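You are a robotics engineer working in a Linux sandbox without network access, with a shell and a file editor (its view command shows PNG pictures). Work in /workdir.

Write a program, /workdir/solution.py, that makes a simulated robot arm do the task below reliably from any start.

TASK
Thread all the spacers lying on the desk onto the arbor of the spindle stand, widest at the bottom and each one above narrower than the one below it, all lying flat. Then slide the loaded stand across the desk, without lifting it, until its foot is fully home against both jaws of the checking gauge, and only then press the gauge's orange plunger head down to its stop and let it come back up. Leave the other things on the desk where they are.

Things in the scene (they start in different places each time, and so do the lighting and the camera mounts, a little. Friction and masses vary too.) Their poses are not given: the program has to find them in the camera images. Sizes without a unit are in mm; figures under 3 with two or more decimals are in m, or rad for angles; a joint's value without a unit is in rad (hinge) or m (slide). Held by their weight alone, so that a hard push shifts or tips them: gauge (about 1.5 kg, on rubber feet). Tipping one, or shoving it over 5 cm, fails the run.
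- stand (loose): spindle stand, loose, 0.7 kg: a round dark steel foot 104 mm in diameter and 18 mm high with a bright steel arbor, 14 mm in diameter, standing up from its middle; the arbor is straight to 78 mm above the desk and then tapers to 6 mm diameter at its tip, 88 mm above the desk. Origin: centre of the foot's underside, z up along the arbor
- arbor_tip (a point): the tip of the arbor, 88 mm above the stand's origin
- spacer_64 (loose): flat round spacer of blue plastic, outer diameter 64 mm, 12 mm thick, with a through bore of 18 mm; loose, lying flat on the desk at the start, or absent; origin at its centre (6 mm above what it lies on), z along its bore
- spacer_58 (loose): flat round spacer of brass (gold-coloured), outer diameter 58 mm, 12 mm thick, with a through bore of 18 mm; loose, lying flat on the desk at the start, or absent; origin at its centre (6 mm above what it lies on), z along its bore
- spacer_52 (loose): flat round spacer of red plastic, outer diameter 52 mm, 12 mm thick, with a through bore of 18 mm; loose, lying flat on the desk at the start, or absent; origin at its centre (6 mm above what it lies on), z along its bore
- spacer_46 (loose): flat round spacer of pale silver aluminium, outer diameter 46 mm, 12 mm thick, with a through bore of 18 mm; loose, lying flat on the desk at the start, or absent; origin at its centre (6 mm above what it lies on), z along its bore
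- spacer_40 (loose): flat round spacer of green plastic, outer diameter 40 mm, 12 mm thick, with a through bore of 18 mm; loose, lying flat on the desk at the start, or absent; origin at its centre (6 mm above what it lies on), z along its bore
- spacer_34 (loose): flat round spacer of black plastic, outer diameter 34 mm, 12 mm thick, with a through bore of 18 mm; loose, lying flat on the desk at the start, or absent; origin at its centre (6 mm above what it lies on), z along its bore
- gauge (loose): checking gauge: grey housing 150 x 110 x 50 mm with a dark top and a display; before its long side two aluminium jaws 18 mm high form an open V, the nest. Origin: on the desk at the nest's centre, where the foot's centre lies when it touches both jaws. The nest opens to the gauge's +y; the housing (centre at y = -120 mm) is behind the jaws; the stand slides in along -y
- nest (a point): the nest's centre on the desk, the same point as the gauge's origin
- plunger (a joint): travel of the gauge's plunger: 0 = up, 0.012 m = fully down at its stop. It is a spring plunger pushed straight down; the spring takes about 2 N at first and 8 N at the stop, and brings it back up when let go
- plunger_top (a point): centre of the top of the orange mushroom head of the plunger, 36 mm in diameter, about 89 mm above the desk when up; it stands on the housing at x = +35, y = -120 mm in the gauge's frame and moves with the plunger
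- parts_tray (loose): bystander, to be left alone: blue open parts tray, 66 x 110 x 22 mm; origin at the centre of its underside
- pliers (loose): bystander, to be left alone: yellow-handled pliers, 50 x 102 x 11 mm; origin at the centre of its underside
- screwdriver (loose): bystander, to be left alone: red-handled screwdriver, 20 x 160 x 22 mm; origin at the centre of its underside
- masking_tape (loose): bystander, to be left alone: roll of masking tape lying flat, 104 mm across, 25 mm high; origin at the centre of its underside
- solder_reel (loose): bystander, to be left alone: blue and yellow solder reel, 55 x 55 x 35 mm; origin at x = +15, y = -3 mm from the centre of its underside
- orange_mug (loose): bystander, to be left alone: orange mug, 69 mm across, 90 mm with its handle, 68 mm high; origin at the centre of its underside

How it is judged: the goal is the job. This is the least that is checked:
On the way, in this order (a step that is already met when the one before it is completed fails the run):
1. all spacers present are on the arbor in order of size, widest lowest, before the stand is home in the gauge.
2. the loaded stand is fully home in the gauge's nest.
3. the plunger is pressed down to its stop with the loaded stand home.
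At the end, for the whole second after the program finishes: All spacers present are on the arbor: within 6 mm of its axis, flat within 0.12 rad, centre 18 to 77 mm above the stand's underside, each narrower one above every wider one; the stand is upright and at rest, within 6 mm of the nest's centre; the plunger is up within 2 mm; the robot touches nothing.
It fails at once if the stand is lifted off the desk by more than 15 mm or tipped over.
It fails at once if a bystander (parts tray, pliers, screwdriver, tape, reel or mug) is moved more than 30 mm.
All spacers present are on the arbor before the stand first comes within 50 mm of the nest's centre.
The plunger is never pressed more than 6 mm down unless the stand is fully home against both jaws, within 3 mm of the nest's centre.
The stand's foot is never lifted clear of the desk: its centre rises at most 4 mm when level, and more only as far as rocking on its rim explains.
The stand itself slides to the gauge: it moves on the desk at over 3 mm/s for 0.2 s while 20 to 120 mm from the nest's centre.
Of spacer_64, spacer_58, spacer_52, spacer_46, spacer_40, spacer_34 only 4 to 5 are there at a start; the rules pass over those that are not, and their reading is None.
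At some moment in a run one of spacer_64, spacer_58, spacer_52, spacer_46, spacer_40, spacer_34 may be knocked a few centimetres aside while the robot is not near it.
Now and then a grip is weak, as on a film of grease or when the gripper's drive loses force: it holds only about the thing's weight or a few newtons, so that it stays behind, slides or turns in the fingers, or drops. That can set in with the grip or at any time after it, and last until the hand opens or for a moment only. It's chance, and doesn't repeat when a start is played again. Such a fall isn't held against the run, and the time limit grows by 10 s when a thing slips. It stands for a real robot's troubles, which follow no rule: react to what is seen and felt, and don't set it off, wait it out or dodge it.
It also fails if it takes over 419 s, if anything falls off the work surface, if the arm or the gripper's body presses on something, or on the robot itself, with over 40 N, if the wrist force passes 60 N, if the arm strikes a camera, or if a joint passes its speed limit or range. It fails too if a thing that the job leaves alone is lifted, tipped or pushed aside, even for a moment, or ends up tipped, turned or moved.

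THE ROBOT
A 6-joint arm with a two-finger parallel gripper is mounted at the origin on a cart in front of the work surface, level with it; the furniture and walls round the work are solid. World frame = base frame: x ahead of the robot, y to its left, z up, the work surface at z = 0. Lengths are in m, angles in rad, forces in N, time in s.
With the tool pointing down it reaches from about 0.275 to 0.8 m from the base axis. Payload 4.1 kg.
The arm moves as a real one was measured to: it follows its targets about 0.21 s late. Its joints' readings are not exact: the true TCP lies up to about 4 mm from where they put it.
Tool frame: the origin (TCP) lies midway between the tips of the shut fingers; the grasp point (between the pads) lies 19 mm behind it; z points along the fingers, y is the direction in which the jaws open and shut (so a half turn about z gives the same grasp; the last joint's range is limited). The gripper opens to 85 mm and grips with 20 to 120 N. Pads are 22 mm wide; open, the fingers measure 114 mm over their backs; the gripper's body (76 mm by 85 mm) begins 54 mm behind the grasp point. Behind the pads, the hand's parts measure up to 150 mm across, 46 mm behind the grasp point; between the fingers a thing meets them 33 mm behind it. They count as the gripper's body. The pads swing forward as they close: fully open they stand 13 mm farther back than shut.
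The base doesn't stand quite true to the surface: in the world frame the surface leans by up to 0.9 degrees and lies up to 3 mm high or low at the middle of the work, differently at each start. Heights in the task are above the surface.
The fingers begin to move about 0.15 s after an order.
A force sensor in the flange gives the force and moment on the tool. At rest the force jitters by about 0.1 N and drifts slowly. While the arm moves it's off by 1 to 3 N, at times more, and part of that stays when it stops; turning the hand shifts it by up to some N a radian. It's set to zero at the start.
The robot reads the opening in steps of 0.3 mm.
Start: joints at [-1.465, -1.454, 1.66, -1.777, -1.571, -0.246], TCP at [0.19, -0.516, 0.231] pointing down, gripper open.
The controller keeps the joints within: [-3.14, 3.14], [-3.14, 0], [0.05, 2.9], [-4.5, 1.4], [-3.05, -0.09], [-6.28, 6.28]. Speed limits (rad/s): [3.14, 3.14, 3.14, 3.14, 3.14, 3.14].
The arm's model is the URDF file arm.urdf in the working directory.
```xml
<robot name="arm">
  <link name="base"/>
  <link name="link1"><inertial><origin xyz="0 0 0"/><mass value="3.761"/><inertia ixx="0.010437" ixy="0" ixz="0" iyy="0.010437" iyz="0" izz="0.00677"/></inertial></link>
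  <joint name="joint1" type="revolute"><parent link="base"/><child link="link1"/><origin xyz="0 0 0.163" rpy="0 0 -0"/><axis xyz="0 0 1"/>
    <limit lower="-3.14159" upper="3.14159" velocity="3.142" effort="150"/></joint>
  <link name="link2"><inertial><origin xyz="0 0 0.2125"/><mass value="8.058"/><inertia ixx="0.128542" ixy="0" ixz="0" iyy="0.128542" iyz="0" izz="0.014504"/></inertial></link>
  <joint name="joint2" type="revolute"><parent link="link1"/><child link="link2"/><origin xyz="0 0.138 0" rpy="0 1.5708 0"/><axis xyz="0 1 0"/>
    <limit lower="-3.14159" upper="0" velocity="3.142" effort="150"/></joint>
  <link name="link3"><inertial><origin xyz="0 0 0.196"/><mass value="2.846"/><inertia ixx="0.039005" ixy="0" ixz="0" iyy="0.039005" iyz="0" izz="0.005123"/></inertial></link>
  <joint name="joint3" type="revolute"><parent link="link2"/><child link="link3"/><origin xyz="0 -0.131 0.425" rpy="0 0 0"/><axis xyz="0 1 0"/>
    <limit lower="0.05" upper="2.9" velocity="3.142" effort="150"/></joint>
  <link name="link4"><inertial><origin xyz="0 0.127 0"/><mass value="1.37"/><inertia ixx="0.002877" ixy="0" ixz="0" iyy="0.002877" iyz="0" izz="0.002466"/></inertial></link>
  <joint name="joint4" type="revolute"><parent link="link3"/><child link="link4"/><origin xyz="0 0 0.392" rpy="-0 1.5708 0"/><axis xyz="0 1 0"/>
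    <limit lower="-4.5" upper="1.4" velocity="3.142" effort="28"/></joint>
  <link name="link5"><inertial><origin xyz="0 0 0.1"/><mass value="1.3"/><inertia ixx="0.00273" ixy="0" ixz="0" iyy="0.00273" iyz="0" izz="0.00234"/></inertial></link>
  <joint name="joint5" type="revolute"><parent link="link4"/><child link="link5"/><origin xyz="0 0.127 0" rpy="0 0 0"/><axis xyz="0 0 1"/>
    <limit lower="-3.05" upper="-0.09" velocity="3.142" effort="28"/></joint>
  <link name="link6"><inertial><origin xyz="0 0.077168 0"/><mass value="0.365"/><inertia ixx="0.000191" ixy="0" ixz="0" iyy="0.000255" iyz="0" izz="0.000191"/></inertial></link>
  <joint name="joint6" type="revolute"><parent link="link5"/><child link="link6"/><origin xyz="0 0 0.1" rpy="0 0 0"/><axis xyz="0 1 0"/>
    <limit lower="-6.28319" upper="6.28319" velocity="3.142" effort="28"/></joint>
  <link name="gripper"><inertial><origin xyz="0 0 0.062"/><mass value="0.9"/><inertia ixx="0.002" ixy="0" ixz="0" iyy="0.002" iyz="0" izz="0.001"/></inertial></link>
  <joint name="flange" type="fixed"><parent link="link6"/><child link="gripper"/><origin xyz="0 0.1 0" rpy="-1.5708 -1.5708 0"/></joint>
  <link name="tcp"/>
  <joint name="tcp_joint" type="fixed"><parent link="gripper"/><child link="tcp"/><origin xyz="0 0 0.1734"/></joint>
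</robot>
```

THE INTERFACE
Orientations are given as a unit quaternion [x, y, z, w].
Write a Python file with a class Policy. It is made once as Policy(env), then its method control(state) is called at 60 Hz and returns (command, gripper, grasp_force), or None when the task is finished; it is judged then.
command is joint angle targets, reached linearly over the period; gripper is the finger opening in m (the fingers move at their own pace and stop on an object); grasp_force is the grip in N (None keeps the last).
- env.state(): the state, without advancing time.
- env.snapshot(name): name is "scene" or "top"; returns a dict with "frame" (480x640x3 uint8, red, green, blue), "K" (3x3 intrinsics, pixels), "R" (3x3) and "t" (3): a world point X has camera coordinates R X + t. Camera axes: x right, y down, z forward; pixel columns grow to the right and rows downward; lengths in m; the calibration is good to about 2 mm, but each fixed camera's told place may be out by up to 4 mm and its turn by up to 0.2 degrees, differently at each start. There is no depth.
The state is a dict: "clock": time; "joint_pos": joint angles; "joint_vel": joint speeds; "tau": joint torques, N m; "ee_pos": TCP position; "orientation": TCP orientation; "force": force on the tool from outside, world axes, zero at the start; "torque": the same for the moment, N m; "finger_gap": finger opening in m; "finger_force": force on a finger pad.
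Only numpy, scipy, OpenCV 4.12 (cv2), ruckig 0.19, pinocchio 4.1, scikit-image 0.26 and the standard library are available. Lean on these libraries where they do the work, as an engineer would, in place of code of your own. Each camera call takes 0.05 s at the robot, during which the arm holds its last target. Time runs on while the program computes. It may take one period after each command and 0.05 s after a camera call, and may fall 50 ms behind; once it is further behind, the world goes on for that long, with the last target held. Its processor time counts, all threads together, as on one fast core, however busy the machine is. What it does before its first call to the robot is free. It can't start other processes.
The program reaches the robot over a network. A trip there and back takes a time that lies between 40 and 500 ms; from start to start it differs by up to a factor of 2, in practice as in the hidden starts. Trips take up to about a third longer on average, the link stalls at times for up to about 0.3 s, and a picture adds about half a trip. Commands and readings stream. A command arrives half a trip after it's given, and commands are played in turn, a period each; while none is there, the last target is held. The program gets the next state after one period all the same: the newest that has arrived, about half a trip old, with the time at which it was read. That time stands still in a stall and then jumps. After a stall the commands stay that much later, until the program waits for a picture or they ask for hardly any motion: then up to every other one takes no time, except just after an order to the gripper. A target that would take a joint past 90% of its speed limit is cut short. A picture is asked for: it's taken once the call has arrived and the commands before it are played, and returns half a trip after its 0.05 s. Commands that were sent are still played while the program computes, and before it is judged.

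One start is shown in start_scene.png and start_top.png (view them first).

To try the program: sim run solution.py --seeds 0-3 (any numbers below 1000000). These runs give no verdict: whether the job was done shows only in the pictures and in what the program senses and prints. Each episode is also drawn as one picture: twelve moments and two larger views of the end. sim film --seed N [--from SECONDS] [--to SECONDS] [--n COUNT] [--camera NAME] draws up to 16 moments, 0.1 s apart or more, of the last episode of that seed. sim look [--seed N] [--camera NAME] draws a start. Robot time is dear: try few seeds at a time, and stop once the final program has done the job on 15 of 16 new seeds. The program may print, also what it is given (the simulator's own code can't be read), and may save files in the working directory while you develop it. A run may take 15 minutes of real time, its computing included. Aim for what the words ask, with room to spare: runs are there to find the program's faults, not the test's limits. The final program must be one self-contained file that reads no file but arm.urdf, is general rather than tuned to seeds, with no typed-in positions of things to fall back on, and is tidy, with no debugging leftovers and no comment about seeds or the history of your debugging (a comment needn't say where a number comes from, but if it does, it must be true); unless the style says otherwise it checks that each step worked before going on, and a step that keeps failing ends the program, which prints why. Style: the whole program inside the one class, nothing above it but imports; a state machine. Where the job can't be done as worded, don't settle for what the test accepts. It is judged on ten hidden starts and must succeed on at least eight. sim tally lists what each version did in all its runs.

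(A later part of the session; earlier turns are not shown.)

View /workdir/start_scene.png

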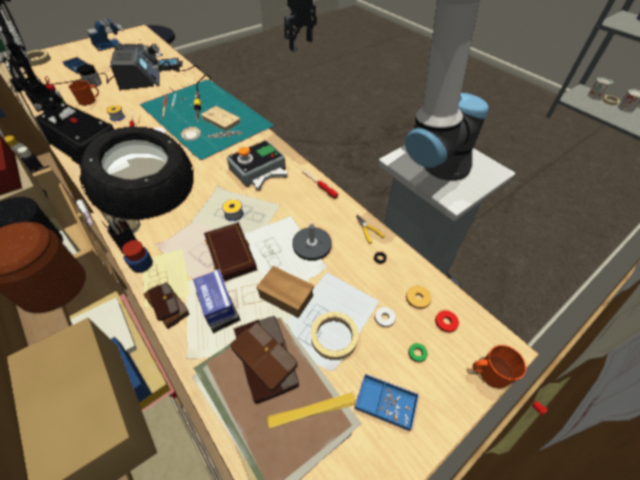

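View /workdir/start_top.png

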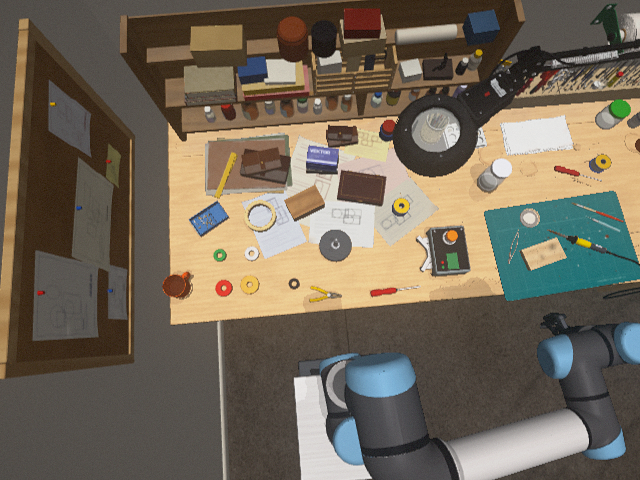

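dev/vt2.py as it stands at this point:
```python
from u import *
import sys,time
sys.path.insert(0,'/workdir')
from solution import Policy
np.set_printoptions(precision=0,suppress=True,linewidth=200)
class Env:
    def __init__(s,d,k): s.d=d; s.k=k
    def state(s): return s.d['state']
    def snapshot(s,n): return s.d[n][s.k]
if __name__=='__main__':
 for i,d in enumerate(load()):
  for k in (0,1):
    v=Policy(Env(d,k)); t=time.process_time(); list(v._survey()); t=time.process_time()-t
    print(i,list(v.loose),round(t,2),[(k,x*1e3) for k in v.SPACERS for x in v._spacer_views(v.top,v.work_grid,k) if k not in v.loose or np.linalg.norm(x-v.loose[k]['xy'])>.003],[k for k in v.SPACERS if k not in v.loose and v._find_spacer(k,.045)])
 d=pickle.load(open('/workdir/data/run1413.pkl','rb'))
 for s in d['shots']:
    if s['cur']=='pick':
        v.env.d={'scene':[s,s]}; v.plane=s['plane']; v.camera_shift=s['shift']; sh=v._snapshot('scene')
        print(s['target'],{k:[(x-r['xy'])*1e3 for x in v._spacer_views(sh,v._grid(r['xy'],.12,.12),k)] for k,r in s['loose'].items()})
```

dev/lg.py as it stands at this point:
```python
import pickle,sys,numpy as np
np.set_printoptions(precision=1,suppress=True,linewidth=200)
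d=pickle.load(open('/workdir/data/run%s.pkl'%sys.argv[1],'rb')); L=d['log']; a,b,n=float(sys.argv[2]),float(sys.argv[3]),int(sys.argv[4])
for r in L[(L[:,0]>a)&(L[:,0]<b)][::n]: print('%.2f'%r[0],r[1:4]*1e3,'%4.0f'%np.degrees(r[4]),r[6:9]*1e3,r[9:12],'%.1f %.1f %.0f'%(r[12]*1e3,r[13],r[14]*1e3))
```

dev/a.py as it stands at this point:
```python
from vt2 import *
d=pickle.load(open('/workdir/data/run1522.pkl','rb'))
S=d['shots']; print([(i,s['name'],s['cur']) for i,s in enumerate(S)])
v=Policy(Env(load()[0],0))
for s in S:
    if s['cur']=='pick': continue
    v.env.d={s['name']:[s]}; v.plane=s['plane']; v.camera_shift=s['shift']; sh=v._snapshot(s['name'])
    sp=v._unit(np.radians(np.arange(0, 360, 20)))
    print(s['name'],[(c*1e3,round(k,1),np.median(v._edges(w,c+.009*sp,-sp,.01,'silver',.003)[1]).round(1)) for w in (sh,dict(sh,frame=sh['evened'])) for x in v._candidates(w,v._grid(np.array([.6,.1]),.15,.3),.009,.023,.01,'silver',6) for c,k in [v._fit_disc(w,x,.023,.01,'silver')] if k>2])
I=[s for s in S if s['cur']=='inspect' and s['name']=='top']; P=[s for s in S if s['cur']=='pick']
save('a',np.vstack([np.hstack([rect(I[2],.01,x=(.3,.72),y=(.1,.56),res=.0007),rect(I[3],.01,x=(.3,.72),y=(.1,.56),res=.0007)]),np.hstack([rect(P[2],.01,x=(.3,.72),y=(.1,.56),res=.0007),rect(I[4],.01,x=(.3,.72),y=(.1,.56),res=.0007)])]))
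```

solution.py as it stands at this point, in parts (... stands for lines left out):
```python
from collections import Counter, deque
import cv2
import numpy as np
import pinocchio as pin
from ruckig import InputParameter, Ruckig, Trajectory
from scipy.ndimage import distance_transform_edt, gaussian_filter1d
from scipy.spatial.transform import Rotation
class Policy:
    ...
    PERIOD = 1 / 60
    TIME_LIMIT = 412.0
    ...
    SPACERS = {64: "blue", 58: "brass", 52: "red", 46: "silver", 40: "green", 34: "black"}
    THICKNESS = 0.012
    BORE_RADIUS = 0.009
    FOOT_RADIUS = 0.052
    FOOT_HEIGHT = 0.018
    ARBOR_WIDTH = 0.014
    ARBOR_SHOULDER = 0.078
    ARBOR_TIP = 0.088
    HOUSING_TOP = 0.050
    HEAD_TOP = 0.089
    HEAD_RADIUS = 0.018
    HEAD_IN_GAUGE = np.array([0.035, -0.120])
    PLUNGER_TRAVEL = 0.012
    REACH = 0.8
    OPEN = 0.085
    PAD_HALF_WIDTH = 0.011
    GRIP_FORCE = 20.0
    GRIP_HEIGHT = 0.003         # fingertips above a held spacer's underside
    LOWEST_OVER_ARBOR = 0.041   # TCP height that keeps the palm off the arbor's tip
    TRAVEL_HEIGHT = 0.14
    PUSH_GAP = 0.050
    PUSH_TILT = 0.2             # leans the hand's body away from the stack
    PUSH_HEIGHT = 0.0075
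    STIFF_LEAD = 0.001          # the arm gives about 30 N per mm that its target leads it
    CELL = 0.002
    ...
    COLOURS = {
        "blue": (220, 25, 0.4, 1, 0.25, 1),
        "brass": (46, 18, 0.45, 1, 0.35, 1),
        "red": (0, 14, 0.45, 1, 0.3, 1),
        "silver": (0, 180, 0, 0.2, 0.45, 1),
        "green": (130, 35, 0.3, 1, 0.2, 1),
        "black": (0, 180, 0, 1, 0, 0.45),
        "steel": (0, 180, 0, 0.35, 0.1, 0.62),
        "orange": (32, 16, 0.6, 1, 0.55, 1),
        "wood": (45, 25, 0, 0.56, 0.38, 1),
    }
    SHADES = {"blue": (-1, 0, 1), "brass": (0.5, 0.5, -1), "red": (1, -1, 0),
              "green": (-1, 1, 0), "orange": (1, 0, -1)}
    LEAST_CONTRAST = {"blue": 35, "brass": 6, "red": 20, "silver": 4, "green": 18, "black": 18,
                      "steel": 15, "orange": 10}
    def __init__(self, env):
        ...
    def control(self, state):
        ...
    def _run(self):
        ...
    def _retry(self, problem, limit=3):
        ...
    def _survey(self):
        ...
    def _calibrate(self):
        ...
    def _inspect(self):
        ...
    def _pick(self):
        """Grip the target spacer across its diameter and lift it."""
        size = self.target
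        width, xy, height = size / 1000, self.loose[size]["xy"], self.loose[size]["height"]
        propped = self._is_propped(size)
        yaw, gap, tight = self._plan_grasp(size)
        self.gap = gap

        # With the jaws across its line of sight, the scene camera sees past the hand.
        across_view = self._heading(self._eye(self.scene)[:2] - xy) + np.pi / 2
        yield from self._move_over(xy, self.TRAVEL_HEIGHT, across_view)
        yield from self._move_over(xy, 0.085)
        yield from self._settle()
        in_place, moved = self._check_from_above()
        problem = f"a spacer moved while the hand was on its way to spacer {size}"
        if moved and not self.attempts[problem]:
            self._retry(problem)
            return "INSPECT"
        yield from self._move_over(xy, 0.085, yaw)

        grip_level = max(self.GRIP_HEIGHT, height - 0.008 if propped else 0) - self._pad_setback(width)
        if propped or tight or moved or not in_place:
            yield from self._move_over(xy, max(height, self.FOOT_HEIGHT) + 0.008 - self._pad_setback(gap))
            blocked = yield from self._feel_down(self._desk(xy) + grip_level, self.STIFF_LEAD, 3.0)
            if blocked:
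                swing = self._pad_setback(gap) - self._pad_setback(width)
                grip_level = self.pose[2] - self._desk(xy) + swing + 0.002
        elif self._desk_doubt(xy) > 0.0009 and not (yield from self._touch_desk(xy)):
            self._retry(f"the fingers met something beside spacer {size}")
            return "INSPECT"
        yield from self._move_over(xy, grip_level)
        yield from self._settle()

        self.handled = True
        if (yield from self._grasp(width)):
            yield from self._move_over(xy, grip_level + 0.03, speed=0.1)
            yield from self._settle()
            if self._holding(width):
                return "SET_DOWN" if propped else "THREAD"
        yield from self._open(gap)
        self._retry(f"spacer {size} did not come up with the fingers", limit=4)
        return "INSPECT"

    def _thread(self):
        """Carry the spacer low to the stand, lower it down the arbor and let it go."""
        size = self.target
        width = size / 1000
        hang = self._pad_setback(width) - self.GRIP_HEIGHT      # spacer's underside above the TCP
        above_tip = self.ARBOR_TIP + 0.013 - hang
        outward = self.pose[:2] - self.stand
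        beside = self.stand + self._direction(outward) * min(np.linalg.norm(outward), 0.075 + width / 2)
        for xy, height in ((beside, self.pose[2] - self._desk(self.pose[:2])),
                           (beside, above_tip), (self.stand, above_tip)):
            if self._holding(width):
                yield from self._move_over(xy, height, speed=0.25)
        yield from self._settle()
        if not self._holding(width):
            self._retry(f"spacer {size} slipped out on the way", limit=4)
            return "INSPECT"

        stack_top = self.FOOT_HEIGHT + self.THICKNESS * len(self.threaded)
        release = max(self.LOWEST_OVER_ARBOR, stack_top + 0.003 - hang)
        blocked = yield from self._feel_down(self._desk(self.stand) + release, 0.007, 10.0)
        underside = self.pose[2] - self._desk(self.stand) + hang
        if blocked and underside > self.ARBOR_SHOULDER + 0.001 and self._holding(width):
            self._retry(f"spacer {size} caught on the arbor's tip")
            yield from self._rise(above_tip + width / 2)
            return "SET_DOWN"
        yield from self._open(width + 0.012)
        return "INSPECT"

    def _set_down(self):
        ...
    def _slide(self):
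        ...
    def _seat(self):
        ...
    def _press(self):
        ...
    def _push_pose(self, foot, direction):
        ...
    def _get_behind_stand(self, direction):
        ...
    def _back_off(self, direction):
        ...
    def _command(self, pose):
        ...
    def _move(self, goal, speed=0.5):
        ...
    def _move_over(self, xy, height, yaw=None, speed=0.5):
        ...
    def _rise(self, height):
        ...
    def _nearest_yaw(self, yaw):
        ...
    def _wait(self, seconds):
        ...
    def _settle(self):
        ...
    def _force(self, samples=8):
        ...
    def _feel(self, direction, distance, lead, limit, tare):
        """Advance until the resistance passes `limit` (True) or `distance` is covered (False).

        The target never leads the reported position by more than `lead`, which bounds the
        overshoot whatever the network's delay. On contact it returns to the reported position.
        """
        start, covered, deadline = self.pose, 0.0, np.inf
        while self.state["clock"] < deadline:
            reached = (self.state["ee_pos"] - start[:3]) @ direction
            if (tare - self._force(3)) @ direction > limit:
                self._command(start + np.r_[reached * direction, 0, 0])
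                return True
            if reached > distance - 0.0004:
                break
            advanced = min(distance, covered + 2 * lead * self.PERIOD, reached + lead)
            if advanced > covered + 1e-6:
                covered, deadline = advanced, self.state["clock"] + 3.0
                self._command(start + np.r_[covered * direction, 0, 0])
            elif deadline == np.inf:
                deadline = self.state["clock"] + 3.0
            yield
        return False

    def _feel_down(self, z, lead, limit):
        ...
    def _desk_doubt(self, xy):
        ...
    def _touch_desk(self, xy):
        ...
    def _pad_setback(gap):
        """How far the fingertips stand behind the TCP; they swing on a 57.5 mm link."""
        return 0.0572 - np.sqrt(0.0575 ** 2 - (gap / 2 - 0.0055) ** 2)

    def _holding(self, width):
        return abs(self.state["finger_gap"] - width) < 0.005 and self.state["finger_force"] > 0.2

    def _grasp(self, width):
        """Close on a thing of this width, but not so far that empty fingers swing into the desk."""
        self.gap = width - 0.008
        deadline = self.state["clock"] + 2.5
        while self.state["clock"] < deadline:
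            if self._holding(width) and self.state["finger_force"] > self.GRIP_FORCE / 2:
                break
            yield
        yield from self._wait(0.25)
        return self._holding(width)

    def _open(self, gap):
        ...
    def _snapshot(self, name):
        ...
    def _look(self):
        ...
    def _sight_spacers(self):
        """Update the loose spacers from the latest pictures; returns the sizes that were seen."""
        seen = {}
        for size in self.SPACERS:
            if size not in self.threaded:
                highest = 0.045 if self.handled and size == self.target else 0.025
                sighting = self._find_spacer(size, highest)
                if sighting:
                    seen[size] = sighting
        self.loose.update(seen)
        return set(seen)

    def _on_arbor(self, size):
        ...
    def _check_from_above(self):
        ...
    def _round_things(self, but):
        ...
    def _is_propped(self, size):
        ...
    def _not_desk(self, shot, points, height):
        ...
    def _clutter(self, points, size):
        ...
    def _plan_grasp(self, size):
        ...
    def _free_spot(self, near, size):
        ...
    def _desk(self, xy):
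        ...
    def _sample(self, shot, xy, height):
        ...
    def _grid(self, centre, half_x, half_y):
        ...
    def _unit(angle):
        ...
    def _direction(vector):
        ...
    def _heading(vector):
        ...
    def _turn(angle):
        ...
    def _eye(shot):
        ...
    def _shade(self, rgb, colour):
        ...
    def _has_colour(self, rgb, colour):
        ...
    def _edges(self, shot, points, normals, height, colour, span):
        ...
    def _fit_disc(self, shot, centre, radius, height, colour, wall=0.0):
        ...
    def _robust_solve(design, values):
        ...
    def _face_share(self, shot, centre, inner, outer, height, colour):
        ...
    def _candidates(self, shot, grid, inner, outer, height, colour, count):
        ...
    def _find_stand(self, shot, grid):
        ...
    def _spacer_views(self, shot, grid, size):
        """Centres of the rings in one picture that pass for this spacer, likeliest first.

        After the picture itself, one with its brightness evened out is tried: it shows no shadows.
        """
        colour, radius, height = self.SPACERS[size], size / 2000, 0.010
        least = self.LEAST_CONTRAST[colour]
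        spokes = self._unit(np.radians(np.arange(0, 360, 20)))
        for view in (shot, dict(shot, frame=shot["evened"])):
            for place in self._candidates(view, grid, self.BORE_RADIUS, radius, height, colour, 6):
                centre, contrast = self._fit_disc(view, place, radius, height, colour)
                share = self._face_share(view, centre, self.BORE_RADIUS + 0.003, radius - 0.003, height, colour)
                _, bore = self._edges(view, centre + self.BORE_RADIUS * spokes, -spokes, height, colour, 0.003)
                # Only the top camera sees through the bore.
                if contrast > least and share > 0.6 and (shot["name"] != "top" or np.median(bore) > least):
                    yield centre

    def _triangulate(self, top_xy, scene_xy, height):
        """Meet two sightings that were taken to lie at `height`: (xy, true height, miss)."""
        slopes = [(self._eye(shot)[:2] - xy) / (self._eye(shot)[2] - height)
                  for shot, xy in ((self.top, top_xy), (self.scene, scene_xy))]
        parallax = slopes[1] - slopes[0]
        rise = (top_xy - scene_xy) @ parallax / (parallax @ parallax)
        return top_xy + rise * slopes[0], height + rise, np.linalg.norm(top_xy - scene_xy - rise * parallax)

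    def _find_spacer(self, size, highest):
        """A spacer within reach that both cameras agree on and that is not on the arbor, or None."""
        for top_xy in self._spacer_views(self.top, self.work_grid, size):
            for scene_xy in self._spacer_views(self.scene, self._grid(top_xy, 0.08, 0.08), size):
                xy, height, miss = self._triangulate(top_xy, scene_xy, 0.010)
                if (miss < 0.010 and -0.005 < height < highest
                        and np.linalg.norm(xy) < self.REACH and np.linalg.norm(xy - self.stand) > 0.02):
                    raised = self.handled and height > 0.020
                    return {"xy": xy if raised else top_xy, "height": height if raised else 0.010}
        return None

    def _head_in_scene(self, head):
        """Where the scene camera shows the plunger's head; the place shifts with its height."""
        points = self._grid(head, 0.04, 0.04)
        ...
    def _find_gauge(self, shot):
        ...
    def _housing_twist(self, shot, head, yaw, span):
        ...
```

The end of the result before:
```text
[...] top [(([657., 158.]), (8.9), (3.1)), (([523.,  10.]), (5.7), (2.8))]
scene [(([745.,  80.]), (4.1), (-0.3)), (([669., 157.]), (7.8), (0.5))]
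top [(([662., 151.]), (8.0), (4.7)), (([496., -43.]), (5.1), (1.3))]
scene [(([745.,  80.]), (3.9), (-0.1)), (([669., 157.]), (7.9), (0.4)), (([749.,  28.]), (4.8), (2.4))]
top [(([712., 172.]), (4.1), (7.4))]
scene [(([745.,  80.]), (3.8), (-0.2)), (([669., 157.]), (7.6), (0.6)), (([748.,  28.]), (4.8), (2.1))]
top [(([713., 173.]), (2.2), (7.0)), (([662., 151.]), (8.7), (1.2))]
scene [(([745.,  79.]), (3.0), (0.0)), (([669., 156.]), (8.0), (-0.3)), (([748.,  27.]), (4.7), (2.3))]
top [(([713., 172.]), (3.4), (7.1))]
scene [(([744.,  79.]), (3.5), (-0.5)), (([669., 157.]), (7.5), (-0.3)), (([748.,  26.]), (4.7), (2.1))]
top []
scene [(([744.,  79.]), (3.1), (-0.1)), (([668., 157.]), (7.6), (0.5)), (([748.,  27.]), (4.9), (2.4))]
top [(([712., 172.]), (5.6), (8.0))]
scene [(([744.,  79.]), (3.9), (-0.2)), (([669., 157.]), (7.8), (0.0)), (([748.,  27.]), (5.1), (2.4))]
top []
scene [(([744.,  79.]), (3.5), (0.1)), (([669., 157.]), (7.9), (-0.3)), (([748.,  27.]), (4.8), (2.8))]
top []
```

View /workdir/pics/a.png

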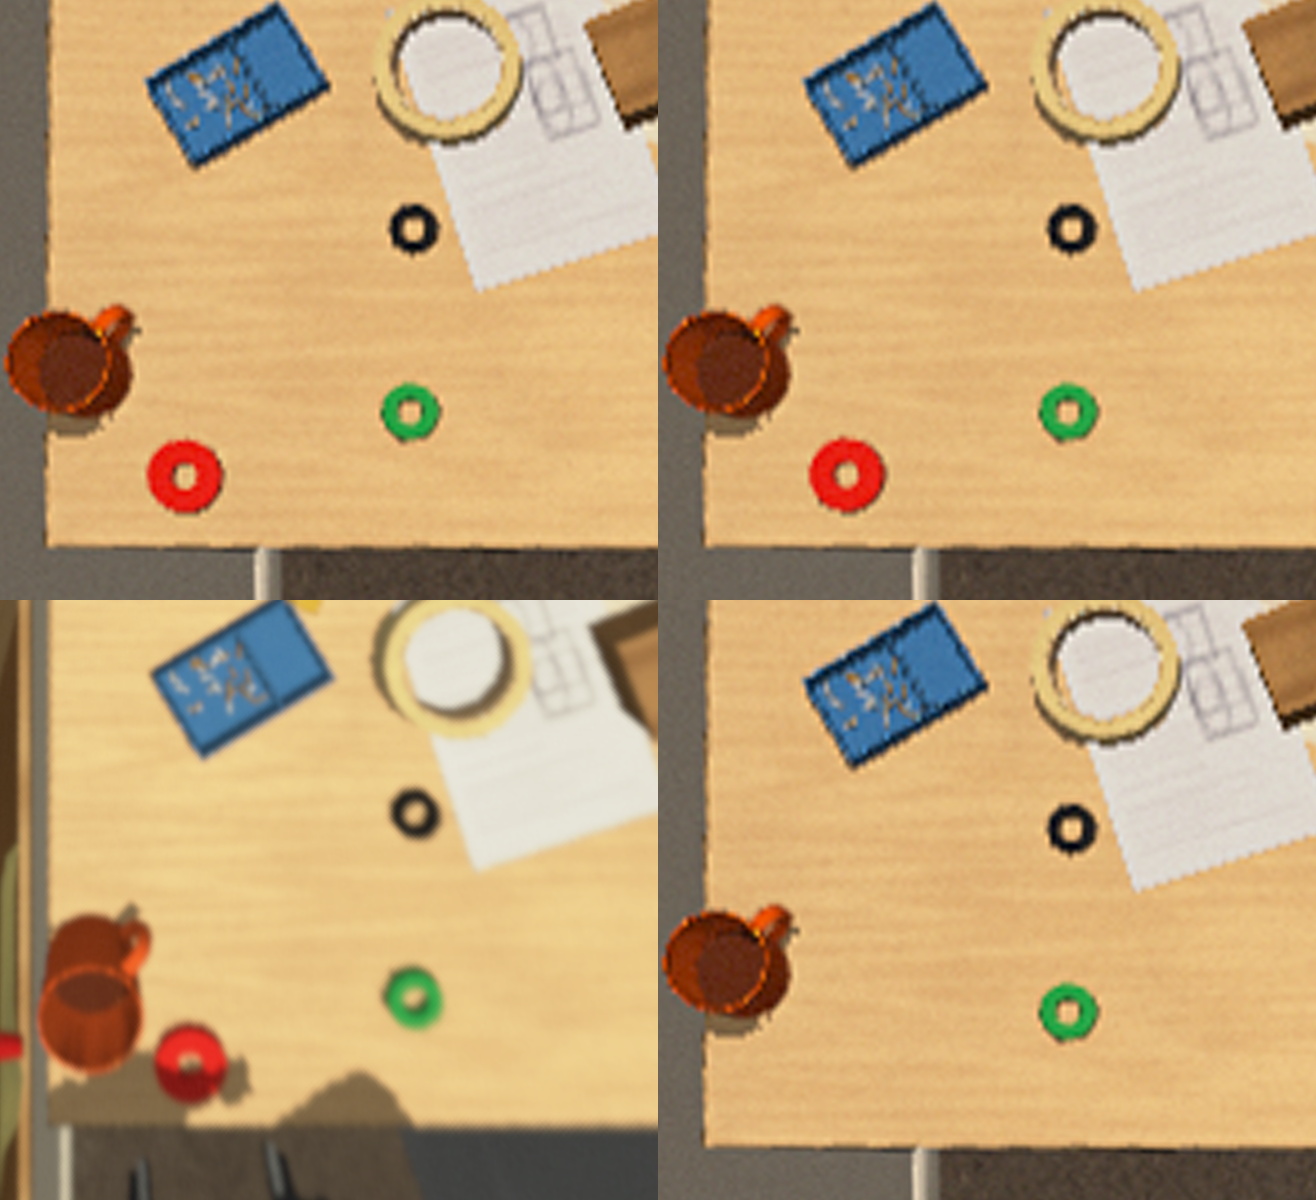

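```bash
cd /workdir; cat > dev/a.py <<'E'
from vt2 import *
for i,d in enumerate(load()):
    v=Policy(Env(d,0)); list(v._survey())
    sp=v._unit(np.radians(np.arange(0, 360, 10)))
    f=lambda s,c,r:v._sample(s,c+np.array(r)[:,None,None]*sp,.01).reshape(-1,3)
    if 46 in v.loose:
        c=v.loose[46]['xy']
        print(i,[(np.median(f(s,c,[.014,.018]),0),np.median(f(s,np.array([.6,.17]),[.005,.012]),0)) for s in (v.top,v.scene)])
E
python3 dev/a.py | sed 's/array//g; s/np.float..//g; s/, dtype=float32//g'
```

```text
0 [(([244., 239., 238.]), ([221., 219., 219.])), (([233., 230., 223.]), ([222., 222., 219.]))]
1 [(([245., 243., 243.]), ([236., 231., 230.])), (([217., 217., 210.]), ([219., 219., 215.]))]
2 [(([239., 237., 239.]), ([224., 221., 225.])), (([206., 206., 199.]), ([217., 219., 215.]))]
4 [(([241., 242., 247.]), ([218., 221., 230.])), (([236., 236., 235.]), ([214., 219., 221.]))]
6 [(([223., 219., 224.]), ([192., 190., 199.])), (([245., 243., 241.]), ([226., 226., 228.]))]
7 [(([226., 224., 228.]), ([193., 194., 204.])), (([240., 240., 237.]), ([223., 225., 226.]))]
8 [(([240., 243., 250.]), ([216., 222., 236.])), (([241., 244., 244.]), ([222., 227., 231.]))]
```

```bash
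cd /workdir; python3 - <<'E'
exec(open('dev/ed.py').read())
between('        least = self.LEAST_CONTRAST[colour]\n','    def _triangulate','''        least = self.LEAST_CONTRAST[colour]
        for view in (shot, dict(shot, frame=shot["evened"])):
            for place in self._candidates(view, grid, self.BORE_RADIUS, radius, height, colour, 6):
                centre, contrast = self._fit_disc(view, place, radius, height, colour)
                share = self._face_share(view, centre, self.BORE_RADIUS + 0.003, radius - 0.003, height, colour)
                # Only the top camera is sharp and steep enough to show the bore.
                if contrast > least and share > 0.6 and (
                        shot["name"] != "top" or self._ring_evidence(view, centre, size, height) > 2 * least + 6):
                    yield centre

    def _ring_evidence(self, shot, centre, size, height):
        """How much the face stands out from the bore and from its surroundings; low for drawn lines."""
        colour, radius = self.SPACERS[size], size / 2000
        spokes = self._unit(np.radians(np.arange(0, 360, 15)))
        _, bore = self._edges(shot, centre + self.BORE_RADIUS * spokes, -spokes, height, colour, 0.003)
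        radii = np.array([(self.BORE_RADIUS + radius) / 2, radius + 0.007])
        face, around = self._shade(self._sample(shot, centre + radii[:, None, None] * spokes, height), colour)
        return np.median(bore) + min(np.median(bore), np.percentile(face, 30) - np.median(around))

''')
rep('''        """A spacer within reach that both cameras agree on and that is not on the arbor, or None."""
        for top_xy in self._spacer_views(self.top, self.work_grid, size):
''','''        """A spacer within reach that both cameras agree on and that is not on the arbor, or None."""
        housing = self.nest + self._turn(self.gauge_yaw) @ [0, self.HEAD_IN_GAUGE[1]]
        for top_xy in self._spacer_views(self.top, self.work_grid, size):
            if (np.linalg.norm(top_xy) > self.REACH or np.linalg.norm(top_xy - housing) < 0.1
                    or np.linalg.norm(top_xy - self.stand) < 0.022):
                continue
''')
rep('''                if (miss < 0.010 and -0.005 < height < highest
                        and np.linalg.norm(xy) < self.REACH and np.linalg.norm(xy - self.stand) > 0.02):
''','''                if miss < 0.010 and -0.005 < height < highest:
''')
rep('''else 0.010}
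        return None
''','''else 0.010}
            # To the scene camera, aluminium can be just as bright as the paper it lies on.
            if self.SPACERS[size] == "silver" and self._face_share(self.top, top_xy, 0.013, 0.03, 0.010, "silver") > 0.75:
                return {"xy": top_xy, "height": 0.010}
        return None
''')
rep('''            if size not in self.threaded:
''','''            if size in self.loose or (size not in self.threaded and len(self.loose) + len(self.threaded) < 5):
''')
rep('''            if self._holding(width):
                return "SET_DOWN" if propped else "THREAD"
''','''            if self._holding(width):
                return "SET_DOWN" if propped else "THREAD"
''')
between('''        for xy, height in ((beside''','''        stack_top =''','''        for xy, height in ((beside, self.pose[2] - self._desk(self.pose[:2])),
                           (beside, above_tip), (self.stand, above_tip)):
            if not self._holding(width):
                break
            if not self._firm():
                self._retry(f"the grip on spacer {size} went weak", limit=4)
                return "SET_DOWN"
            yield from self._move_over(xy, height, speed=0.25)
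        yield from self._settle()
        if not self._holding(width):
            self._retry(f"spacer {size} slipped out on the way", limit=4)
            return "INSPECT"

''')
rep('''    def _grasp(self''','''    def _firm(self):
        return self.state["finger_force"] > self.GRIP_FORCE / 2

    def _grasp(self''')
rep('''        while self.state["clock"] < deadline:
            if self._holding(width) and self.state["finger_force"] > self.GRIP_FORCE / 2:
                break
            yield
        yield from self._wait(0.25)
        return self._holding(width)''','''        while not (self._holding(width) and self._firm()) and self.state["clock"] < deadline:
            yield
        yield from self._wait(0.25)
        return self._holding(width) and self._firm()''')
rep('''f"spacer {size} did not come up with the fingers"''','''f"the fingers got no firm hold of spacer {size}"''')
done()
E
cat > dev/a.py <<'E'
from vt2 import *
def ev(v,sh,k):
    return [(c*1e3,round(q),round(v._ring_evidence(w,c,k,.01))) for w in (sh,dict(sh,frame=sh['evened'])) for x in v._candidates(w,v._grid(np.array([.55,.15]),.22,.35),.009,k/2000,.01,v.SPACERS[k],6) for c,q in [v._fit_disc(w,x,k/2000,.01,v.SPACERS[k])] if q>v.LEAST_CONTRAST[v.SPACERS[k]]]
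for i,d in enumerate(load()):
    v=Policy(Env(d,0)); list(v._survey()); print(i,list(v.loose),ev(v,v.top,46),ev(v,v.top,58))
d=pickle.load(open('/workdir/data/run1522.pkl','rb'))
for s in d['shots']:
    if s['name']!='top': continue
    v.env.d={'top':[s]}; v.plane=s['plane']; v.camera_shift=s['shift']; print(ev(v,v._snapshot('top'),46))
E
cat solution.py dev/wrap.txt > dev/t.py; python3 dev/a.py | sed 's/array//g; s/np.float..//g' > /tmp/a.txt & sim run dev/t.py --seeds 1; wait; cat /tmp/a.txt
```

```text
seed 1: ran (312.23 s, 1.78 s of it while the program computed)
  peaks (forces smoothed over 0.04 s; joint_speed as a share of its limit): {'wrist_N': 15.34, 'joint_speed': 0.59}
  printed:
      0.8 calibrate>INSPECT Fxy 9 Fz 16 stand [509.3 -15.9] nest [ 512.9 -227.3] 10.4 shift {'top': [5.1, -7.3], 'scene': [-3.3, -5.5]}
     23.0 inspect>PICK Fxy 0 Fz 0 stand [514.5 -23.2] nest [ 518.  -234.6] 10.5 {64: [542, 380, 10], 58: [444, 133, 10], 52: [432, 364, 10], 40: [437, 266, 10], 34: [565, 263, 10]}
     23.8 pick>THREAD Fxy 7 Fz 12 64 plane [ 1.6 -0.1 -0.2] ff 23.2 gap 61.6
     41.6 thread>INSPECT Fxy 3 Fz 2 
     50.9 inspect>PICK Fxy 7 Fz 4 stand [514.4 -23.2] nest [ 518.1 -234.7] 10.5 {58: [444, 133, 10], 52: [392, 424, 10], 40: [437, 266, 10], 34: [565, 263, 10]}
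     54.9 pick>THREAD Fxy 9 Fz 13 58 plane [ 1.6 -0.1 -0.2] ff 21.5 gap 57.4
     64.4 thread>INSPECT Fxy 3 Fz 2 
     72.8 inspect>PICK Fxy 7 Fz 3 stand [514.5 -23.2] nest [ 518.  -234.7] 10.5 {52: [392, 424, 10], 40: [437, 266, 10], 34: [565, 263, 10]}
     77.1 pick>THREAD Fxy 7 Fz 14 52 plane [ 1.5 -8.1  0.5] ff 20.9 gap 50.7
     90.3 thread>INSPECT Fxy 3 Fz 3 
     99.7 inspect>PICK Fxy 7 Fz 3 stand [514.5 -23.3] nest [ 518.5 -234.8] 10.3 {40: [437, 265, 10], 34: [565, 263, 10]}
    103.9 pick>THREAD Fxy 8 Fz 7 40 plane [ 1.5 -8.1  0.5] ff 20.2 gap 38.4
    113.5 thread>INSPECT Fxy 3 Fz 3 
    121.7 inspect>PICK Fxy 8 Fz 5 stand [514.4 -23.2] nest [ 518.6 -234.7] 10.3 {34: [565, 263, 10]}
    126.0 pick>THREAD Fxy 9 Fz 4 34 plane [ 1.5 -8.1  0.5] ff 19.9 gap 32.3
    136.1 thread>INSPECT Fxy 3 Fz 3 
    143.1 inspect>SLIDE Fxy 10 Fz 3 stand [514.5 -23.2] nest [ 518.5 -234.8] 10.3 {}
    147.6 slide>SEAT Fxy 5 Fz 4 stand [ 514.1 -210.2] nest [ 518.6 -238.2] 10.3 Fs 3.1 shift [  5.2 -10.7]
    161.0 seat>PRESS Fxy 8 Fz 5 stand [ 517.6 -238.9] nest [ 518.6 -238.2] 10.3
    208 s: the plunger's stop was not felt; trying again.
    173.8 press>PRESS Fxy 5 Fz 9 stand [ 517.6 -238.7] nest [ 518.5 -238.1] 10.3
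    244 s: the plunger's stop was not felt; trying again.
    207.6 press>PRESS Fxy 6 Fz 11 stand [ 517.7 -238.8] nest [ 518.5 -238.2] 10.3
    275 s: the plunger's stop was not felt; trying again.
    243.6 press>PRESS Fxy 6 Fz 9 stand [ 517.7 -238.8] nest [ 518.7 -238.2] 10.3
    Stopped, job not done: the plunger's stop was not felt (4 times)
    saved 1653
seed 1 drawn, picture: /workdir/pics/film_16_1.png
1 run
0 [64, 58, 52, 46, 40] [(([539., 139.]), 20, 156)] [(([445., 164.]), 46, 96), (([445., 163.]), 40, 79)]
1 [64, 58, 52, 46, 34] [(([442., 267.]), 65, 196), (([442., 267.]), 61, 137)] [(([549., 151.]), 76, 215), (([549., 151.]), 46, 198)]
2 [64, 52, 46, 40] [(([437., 259.]), 67, 146), (([437., 259.]), 65, 129)] []
3 [64, 58, 52, 40, 34] [(([504., -51.]), 6, 8)] [(([439., 140.]), 32, 71), (([439., 141.]), 35, 72)]
4 [64, 52, 46, 40, 34] [(([543., 362.]), 53, 135), (([542., 362.]), 47, 115)] []
5 [64, 58, 40, 34] [] [(([555., 270.]), 49, 105), (([554., 270.]), 48, 95)]
6 [58, 52, 46, 40, 34] [(([541., 368.]), 51, 121), (([540., 367.]), 49, 105)] [(([560., 261.]), 42, 89), (([559., 260.]), 40, 83)]
7 [64, 58, 46, 40, 34] [(([557., 373.]), 60, 152), (([556., 372.]), 57, 137)] [(([457., 381.]), 43, 88), (([457., 380.]), 44, 87)]
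8 [58, 52, 46, 40] [(([561., 139.]), 17, 52)] [(([427., 149.]), 52, 112), (([427., 149.]), 48, 102)]
9 [64, 52, 40, 34] [] []
10 [64, 58, 40, 34] [] [(([431., 271.]), 51, 122), (([430., 271.]), 45, 92)]
11 [58, 52, 40, 34] [] [(([543., 162.]), 49, 181), (([542., 162.]), 40, 175)]
[(([657., 158.]), 9, 7), (([496., -43.]), 5, 4), (([529.,   2.]), 4, 8)]
[(([657., 158.]), 9, 9), (([523.,  10.]), 6, 4)]
[(([662., 151.]), 8, 9), (([496., -43.]), 5, 4)]
[(([712., 172.]), 4, 14)]
[(([662., 151.]), 9, 5)]
[]
[]
[(([712., 172.]), 6, 14)]
[]
[]
```

```bash
cd /workdir; python3 dev/lg.py 1653 165 171 10; echo; python3 dev/lg.py 1653 177 205 30
```

View /workdir/pics/film_16_1.png

```text
165.02 [ 503.7 -146.2    6.1] -171 [ 503.1 -142.5    6.1] [-0.8  0.4  1. ] 50.1 0.0 50
165.16 [ 504.1 -148.6    6.1] -171 [ 503.1 -142.8    6.1] [-1.1  1.1  1.5] 50.1 0.0 50
165.34 [ 504.5 -151.1    6.1] -171 [ 503.4 -144.5    6.1] [-0.9  0.8  1.2] 50.1 0.0 50
165.53 [ 504.9 -153.6    6.1] -171 [ 503.8 -147.     6.1] [-0.1  0.8  1.3] 50.1 0.0 50
165.68 [ 505.3 -156.1    6.1] -171 [ 504.2 -149.1    6.1] [-1.   0.6  1.8] 50.1 0.0 50
165.85 [ 505.7 -158.5    6. ] -171 [ 504.6 -151.7    6.1] [-0.5  0.6  0.8] 50.1 0.0 50
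166.02 [ 506.1 -161.     6. ] -171 [ 504.9 -154.     6. ] [-0.8  4.1  1.8] 50.1 1.1 50
166.19 [ 506.5 -163.5    6. ] -171 [ 505.4 -156.5    6. ] [-1.1  4.1  0.7] 50.1 1.2 50
166.36 [ 506.9 -165.9    6. ] -171 [ 505.8 -159.     6. ] [-1.2  4.1  0.8] 50.1 1.1 50
166.52 [ 507.3 -168.4    6. ] -171 [ 506.2 -161.3    6. ] [-1.6  3.6  1. ] 50.1 1.2 50
166.68 [ 507.7 -170.9    6. ] -171 [ 506.6 -163.8    6. ] [-1.2  3.9  2.1] 50.1 1.2 50
166.85 [ 508.1 -173.3    6. ] -171 [ 507.  -166.3    5.9] [-1.2  3.2  1.7] 50.1 1.2 50
167.03 [ 508.5 -175.8    6. ] -171 [ 507.4 -168.9    6. ] [-1.2  4.1  2. ] 50.1 1.2 50
167.18 [ 508.9 -178.2    6. ] -171 [ 507.8 -171.2    5.9] [-0.4  4.2  1.8] 50.1 1.2 50
167.35 [ 508.9 -178.4    6. ] -171 [ 508.2 -173.7    5.9] [-0.7  3.7  1. ] 50.1 1.2 50
167.53 [ 508.9 -178.4    6. ] -171 [ 508.6 -176.2    5.9] [-0.2  3.7  1.5] 50.1 1.1 50
167.69 [ 508.9 -178.5    6. ] -171 [ 508.8 -177.7    5.9] [-1.1  3.5  1.5] 50.1 1.2 50
167.84 [ 509.  -178.8    6. ] -171 [ 508.9 -178.     5.9] [-1.   3.7  1.3] 50.1 1.2 50
168.01 [ 509.  -179.1    6. ] -171 [ 508.9 -178.1    5.9] [-0.7  3.9  1.5] 50.1 1.2 50
168.18 [ 509.1 -179.3    6. ] -171 [ 508.9 -178.3    5.9] [-0.9  4.1  1.5] 50.1 1.2 50
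168.36 [ 509.1 -179.6    6. ] -171 [ 509.  -178.7    5.9] [-1.   3.7  2.1] 50.1 1.2 50
168.53 [ 509.2 -179.9    6. ] -171 [ 509.  -178.9    5.9] [-1.2  3.7  1.9] 50.1 1.2 50
168.68 [ 509.2 -180.1    6. ] -171 [ 509.1 -179.1    5.9] [-1.2  3.9  1.9] 50.1 1.3 50
168.84 [ 509.3 -180.3    6. ] -171 [ 509.1 -179.4    5.9] [-1.3  4.4  2.4] 50.1 1.5 50
169.02 [ 509.3 -180.5    6. ] -171 [ 509.1 -179.6    5.9] [-1.8  4.9  2.2] 50.1 1.8 50
169.18 [ 509.3 -180.7    6. ] -171 [ 509.2 -179.7    5.9] [-1.9  5.4  2.6] 50.1 2.1 50
169.36 [ 509.4 -180.9    6. ] -171 [ 509.2 -179.9    5.9] [-2.6  6.3  3.2] 50.1 2.4 50
169.52 [ 509.4 -181.     6. ] -171 [ 509.2 -180.     5.8] [-2.4  6.9  3.4] 50.1 2.7 50
169.68 [ 509.4 -181.1    6. ] -171 [ 509.2 -180.2    5.8] [-2.9  6.8  3.5] 50.1 2.9 50
169.85 [ 509.2 -180.2    6. ] -171 [ 509.2 -180.3    5.8] [-3.1  7.6  4.3] 50.1 3.2 50
170.03 [ 508.4 -174.9    6. ] -171 [ 509.3 -180.4    5.8] [-3.4  7.6  4. ] 50.1 3.4 50
170.18 [ 507.4 -168.6    6. ] -171 [ 509.2 -180.3    5.8] [-3.1  6.4  3.8] 50.1 2.8 50
170.36 [ 507.3 -168.4    7. ] -171 [ 508.9 -177.8    6. ] [-0.6  0.2  0.8] 50.1 0.0 50
170.52 [ 507.3 -168.4   24. ] -171 [ 508.  -172.2    6. ] [-0.3  0.6  1.1] 50.1 0.0 50
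170.69 [ 507.3 -168.4   62.3] -171 [ 507.4 -169.2    6.4] [-0.2  0.4  0.4] 50.1 0.0 50
170.84 [ 507.3 -168.4  103.7] -171 [ 507.2 -168.6   12.6] [-1.2  1.   0.4] 50.1 0.0 50

177.07 [ 574.5 -350.    98.5] -170 [ 574.5 -350.    99. ] [-0.3 -0.   0.9] 0.0 0.0 0
177.57 [ 574.5 -350.    95.5] -170 [ 574.5 -350.    98.3] [0.2 0.2 0.4] 0.0 0.0 0
178.07 [ 574.5 -350.    92.6] -170 [ 574.5 -350.    95.4] [-0.8 -0.  -0.1] 0.0 0.0 0
178.54 [ 574.5 -350.    89.8] -170 [ 574.5 -350.    92.7] [-0.9 -0.1  0.6] 0.0 0.0 0
179.07 [ 574.5 -350.    86.9] -170 [ 574.5 -350.    89.7] [-1.1  0.1  2.8] 0.0 1.1 0
179.57 [ 574.5 -350.    84. ] -170 [ 574.5 -350.    86.9] [-1.4  0.6  3.3] 0.0 1.8 0
180.07 [ 574.5 -350.    83.9] -170 [ 574.5 -350.    84.1] [-1.8  1.   4.6] 0.0 2.5 0
180.57 [ 574.5 -350.    81.1] -170 [ 574.5 -350.1   84. ] [-2.2  1.6  5.9] 0.0 2.5 0
181.07 [ 574.5 -350.    80.8] -170 [ 574.6 -350.1   81.5] [-3.6  1.4  7. ] 0.0 3.1 0
181.57 [ 574.5 -350.    80.8] -170 [ 574.5 -350.1   81.3] [-3.3  1.7  7.2] 0.0 3.1 0
182.07 [ 574.5 -350.    80.8] -170 [ 574.6 -350.1   81.3] [-3.5  1.9  7.2] 0.0 3.1 0
182.57 [ 574.5 -350.    80.8] -170 [ 574.5 -350.1   81.3] [-3.5  1.9  7.2] 0.0 3.1 0
183.07 [ 574.5 -350.    80.8] -170 [ 574.6 -350.1   81.3] [-3.4  1.8  7.4] 0.0 3.1 0
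183.57 [ 574.5 -350.    80.8] -170 [ 574.6 -350.1   81.3] [-3.7  1.8  6.9] 0.0 3.1 0
184.07 [ 574.5 -350.    80.6] -170 [ 574.6 -350.1   81.2] [-3.3  1.9  7.2] 0.0 3.2 0
184.57 [ 574.5 -350.    80.4] -170 [ 574.6 -350.1   81. ] [-3.1  1.8  7.4] 0.0 3.2 0
185.07 [ 574.5 -350.    80.2] -170 [ 574.5 -350.1   80.9] [-3.1  1.7  7.1] 0.0 3.3 0
185.57 [ 574.5 -350.    80. ] -170 [ 574.6 -350.1   80.7] [-3.6  1.6  6.8] 0.0 3.3 0
186.07 [ 574.5 -350.    79.8] -170 [ 574.5 -350.1   80.5] [-3.5  2.1  7.3] 0.0 3.3 0
186.57 [ 574.5 -350.    79.7] -170 [ 574.6 -350.1   80.4] [-3.5  1.9  7.4] 0.0 3.4 0
187.07 [ 574.5 -350.    79.5] -170 [ 574.6 -350.1   80.2] [-3.8  2.   7.5] 0.0 3.4 0
187.57 [ 574.5 -350.    79.4] -170 [ 574.6 -350.1   80.1] [-3.6  1.9  7.5] 0.0 3.5 0
188.07 [ 574.5 -350.    79.2] -170 [ 574.6 -350.1   79.9] [-3.7  2.1  7.5] 0.0 3.5 0
188.57 [ 574.5 -350.    79.1] -170 [ 574.6 -350.1   79.8] [-3.6  2.1  7.5] 0.0 3.5 0
189.07 [ 574.5 -350.    79. ] -170 [ 574.6 -350.1   79.7] [-3.5  2.2  7.8] 0.0 3.6 0
189.57 [ 574.5 -350.    78.8] -170 [ 574.6 -350.1   79.5] [-3.4  2.   7.7] 0.0 3.6 0
190.06 [ 574.5 -350.    78.7] -170 [ 574.6 -350.1   79.4] [-3.6  2.3  7.8] 0.0 3.6 0
190.56 [ 574.5 -350.    78.6] -170 [ 574.6 -350.1   79.3] [-3.2  2.2  8.3] 0.0 3.6 0
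191.07 [ 574.5 -350.    78.5] -170 [ 574.6 -350.1   79.2] [-3.4  2.5  7.7] 0.0 3.7 0
191.57 [ 574.5 -350.    78.4] -170 [ 574.6 -350.1   79.1] [-3.4  2.5  7.7] 0.0 3.7 0
192.07 [ 574.5 -350.    78.3] -170 [ 574.6 -350.1   79. ] [-3.6  2.2  7.7] 0.0 3.7 0
192.57 [ 574.5 -350.    78.2] -170 [ 574.6 -350.1   78.9] [-4.   2.2  7.7] 0.0 3.7 0
193.07 [ 574.5 -350.    78.1] -170 [ 574.6 -350.1   78.8] [-3.9  2.3  8.2] 0.0 3.8 0
193.57 [ 574.5 -350.    78. ] -170 [ 574.6 -350.1   78.7] [-3.9  2.3  7.8] 0.0 3.8 0
194.07 [ 574.5 -350.    77.9] -170 [ 574.6 -350.1   78.6] [-4.   2.5  8.4] 0.0 4.0 0
194.57 [ 574.5 -350.    77.9] -170 [ 574.6 -350.1   78.6] [-4.   2.6  9. ] 0.0 4.2 0
195.06 [ 574.5 -350.    77.9] -170 [ 574.6 -350.1   78.6] [-4.2  2.6  9. ] 0.0 4.3 0
195.57 [ 574.5 -350.    77.9] -170 [ 574.6 -350.1   78.6] [-4.1  2.6  8.9] 0.0 4.3 0
196.07 [ 574.5 -350.    77.9] -170 [ 574.6 -350.1   78.6] [-4.5  2.6  9.1] 0.0 4.3 0
196.57 [ 574.5 -350.    77.9] -170 [ 574.6 -350.1   78.6] [-4.2  2.2  8.9] 0.0 4.3 0
197.06 [ 574.5 -350.    77.9] -170 [ 574.6 -350.1   78.6] [-4.2  2.9  9.1] 0.0 4.3 0
197.57 [ 574.5 -350.    77.9] -170 [ 574.6 -350.1   78.6] [-4.3  2.8  9. ] 0.0 4.3 0
198.07 [ 574.5 -350.    77.9] -170 [ 574.6 -350.1   78.6] [-4.1  2.7  9.1] 0.0 4.3 0
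198.56 [ 574.5 -350.    77.9] -170 [ 574.6 -350.1   78.6] [-4.4  2.7  8.9] 0.0 4.3 0
199.07 [ 574.5 -350.    77.9] -170 [ 574.6 -350.1   78.6] [-4.3  2.6  9.3] 0.0 4.3 0
199.56 [ 574.5 -350.    77.9] -170 [ 574.6 -350.1   78.6] [-3.9  2.3  9.1] 0.0 4.3 0
200.06 [ 574.5 -350.    77.9] -170 [ 574.6 -350.1   78.6] [-4.2  2.7  9.1] 0.0 4.3 0
200.44 [ 574.5 -350.    77.9] -170 [ 574.6 -350.1   78.6] [-4.3  2.5  9. ] 0.0 4.3 0
201.07 [ 574.5 -350.    77.9] -170 [ 574.6 -350.1   78.6] [-4.1  2.5  9.2] 0.0 4.3 0
201.57 [ 574.5 -350.    77.9] -170 [ 574.6 -350.1   78.6] [-4.   2.5  9.1] 0.0 4.3 0
202.06 [ 574.5 -350.    77.9] -170 [ 574.6 -350.1   78.6] [-3.7  2.9  9. ] 0.0 4.3 0
202.57 [ 574.5 -350.    77.9] -170 [ 574.6 -350.1   78.6] [-4.2  2.8  9.2] 0.0 4.3 0
203.06 [ 574.5 -350.    77.9] -170 [ 574.6 -350.1   78.6] [-4.1  2.5  9.2] 0.0 4.3 0
203.57 [ 574.5 -350.    77.9] -170 [ 574.6 -350.1   78.6] [-4.4  2.7  9.2] 0.0 4.3 0
204.07 [ 574.5 -350.    86.3] -170 [ 574.6 -350.1   78.6] [-3.9  2.5  8.4] 0.0 4.0 0
204.57 [ 574.5 -350.    99. ] -170 [ 574.5 -350.    88.4] [-1.8  1.2  3. ] 0.0 1.4 0
```

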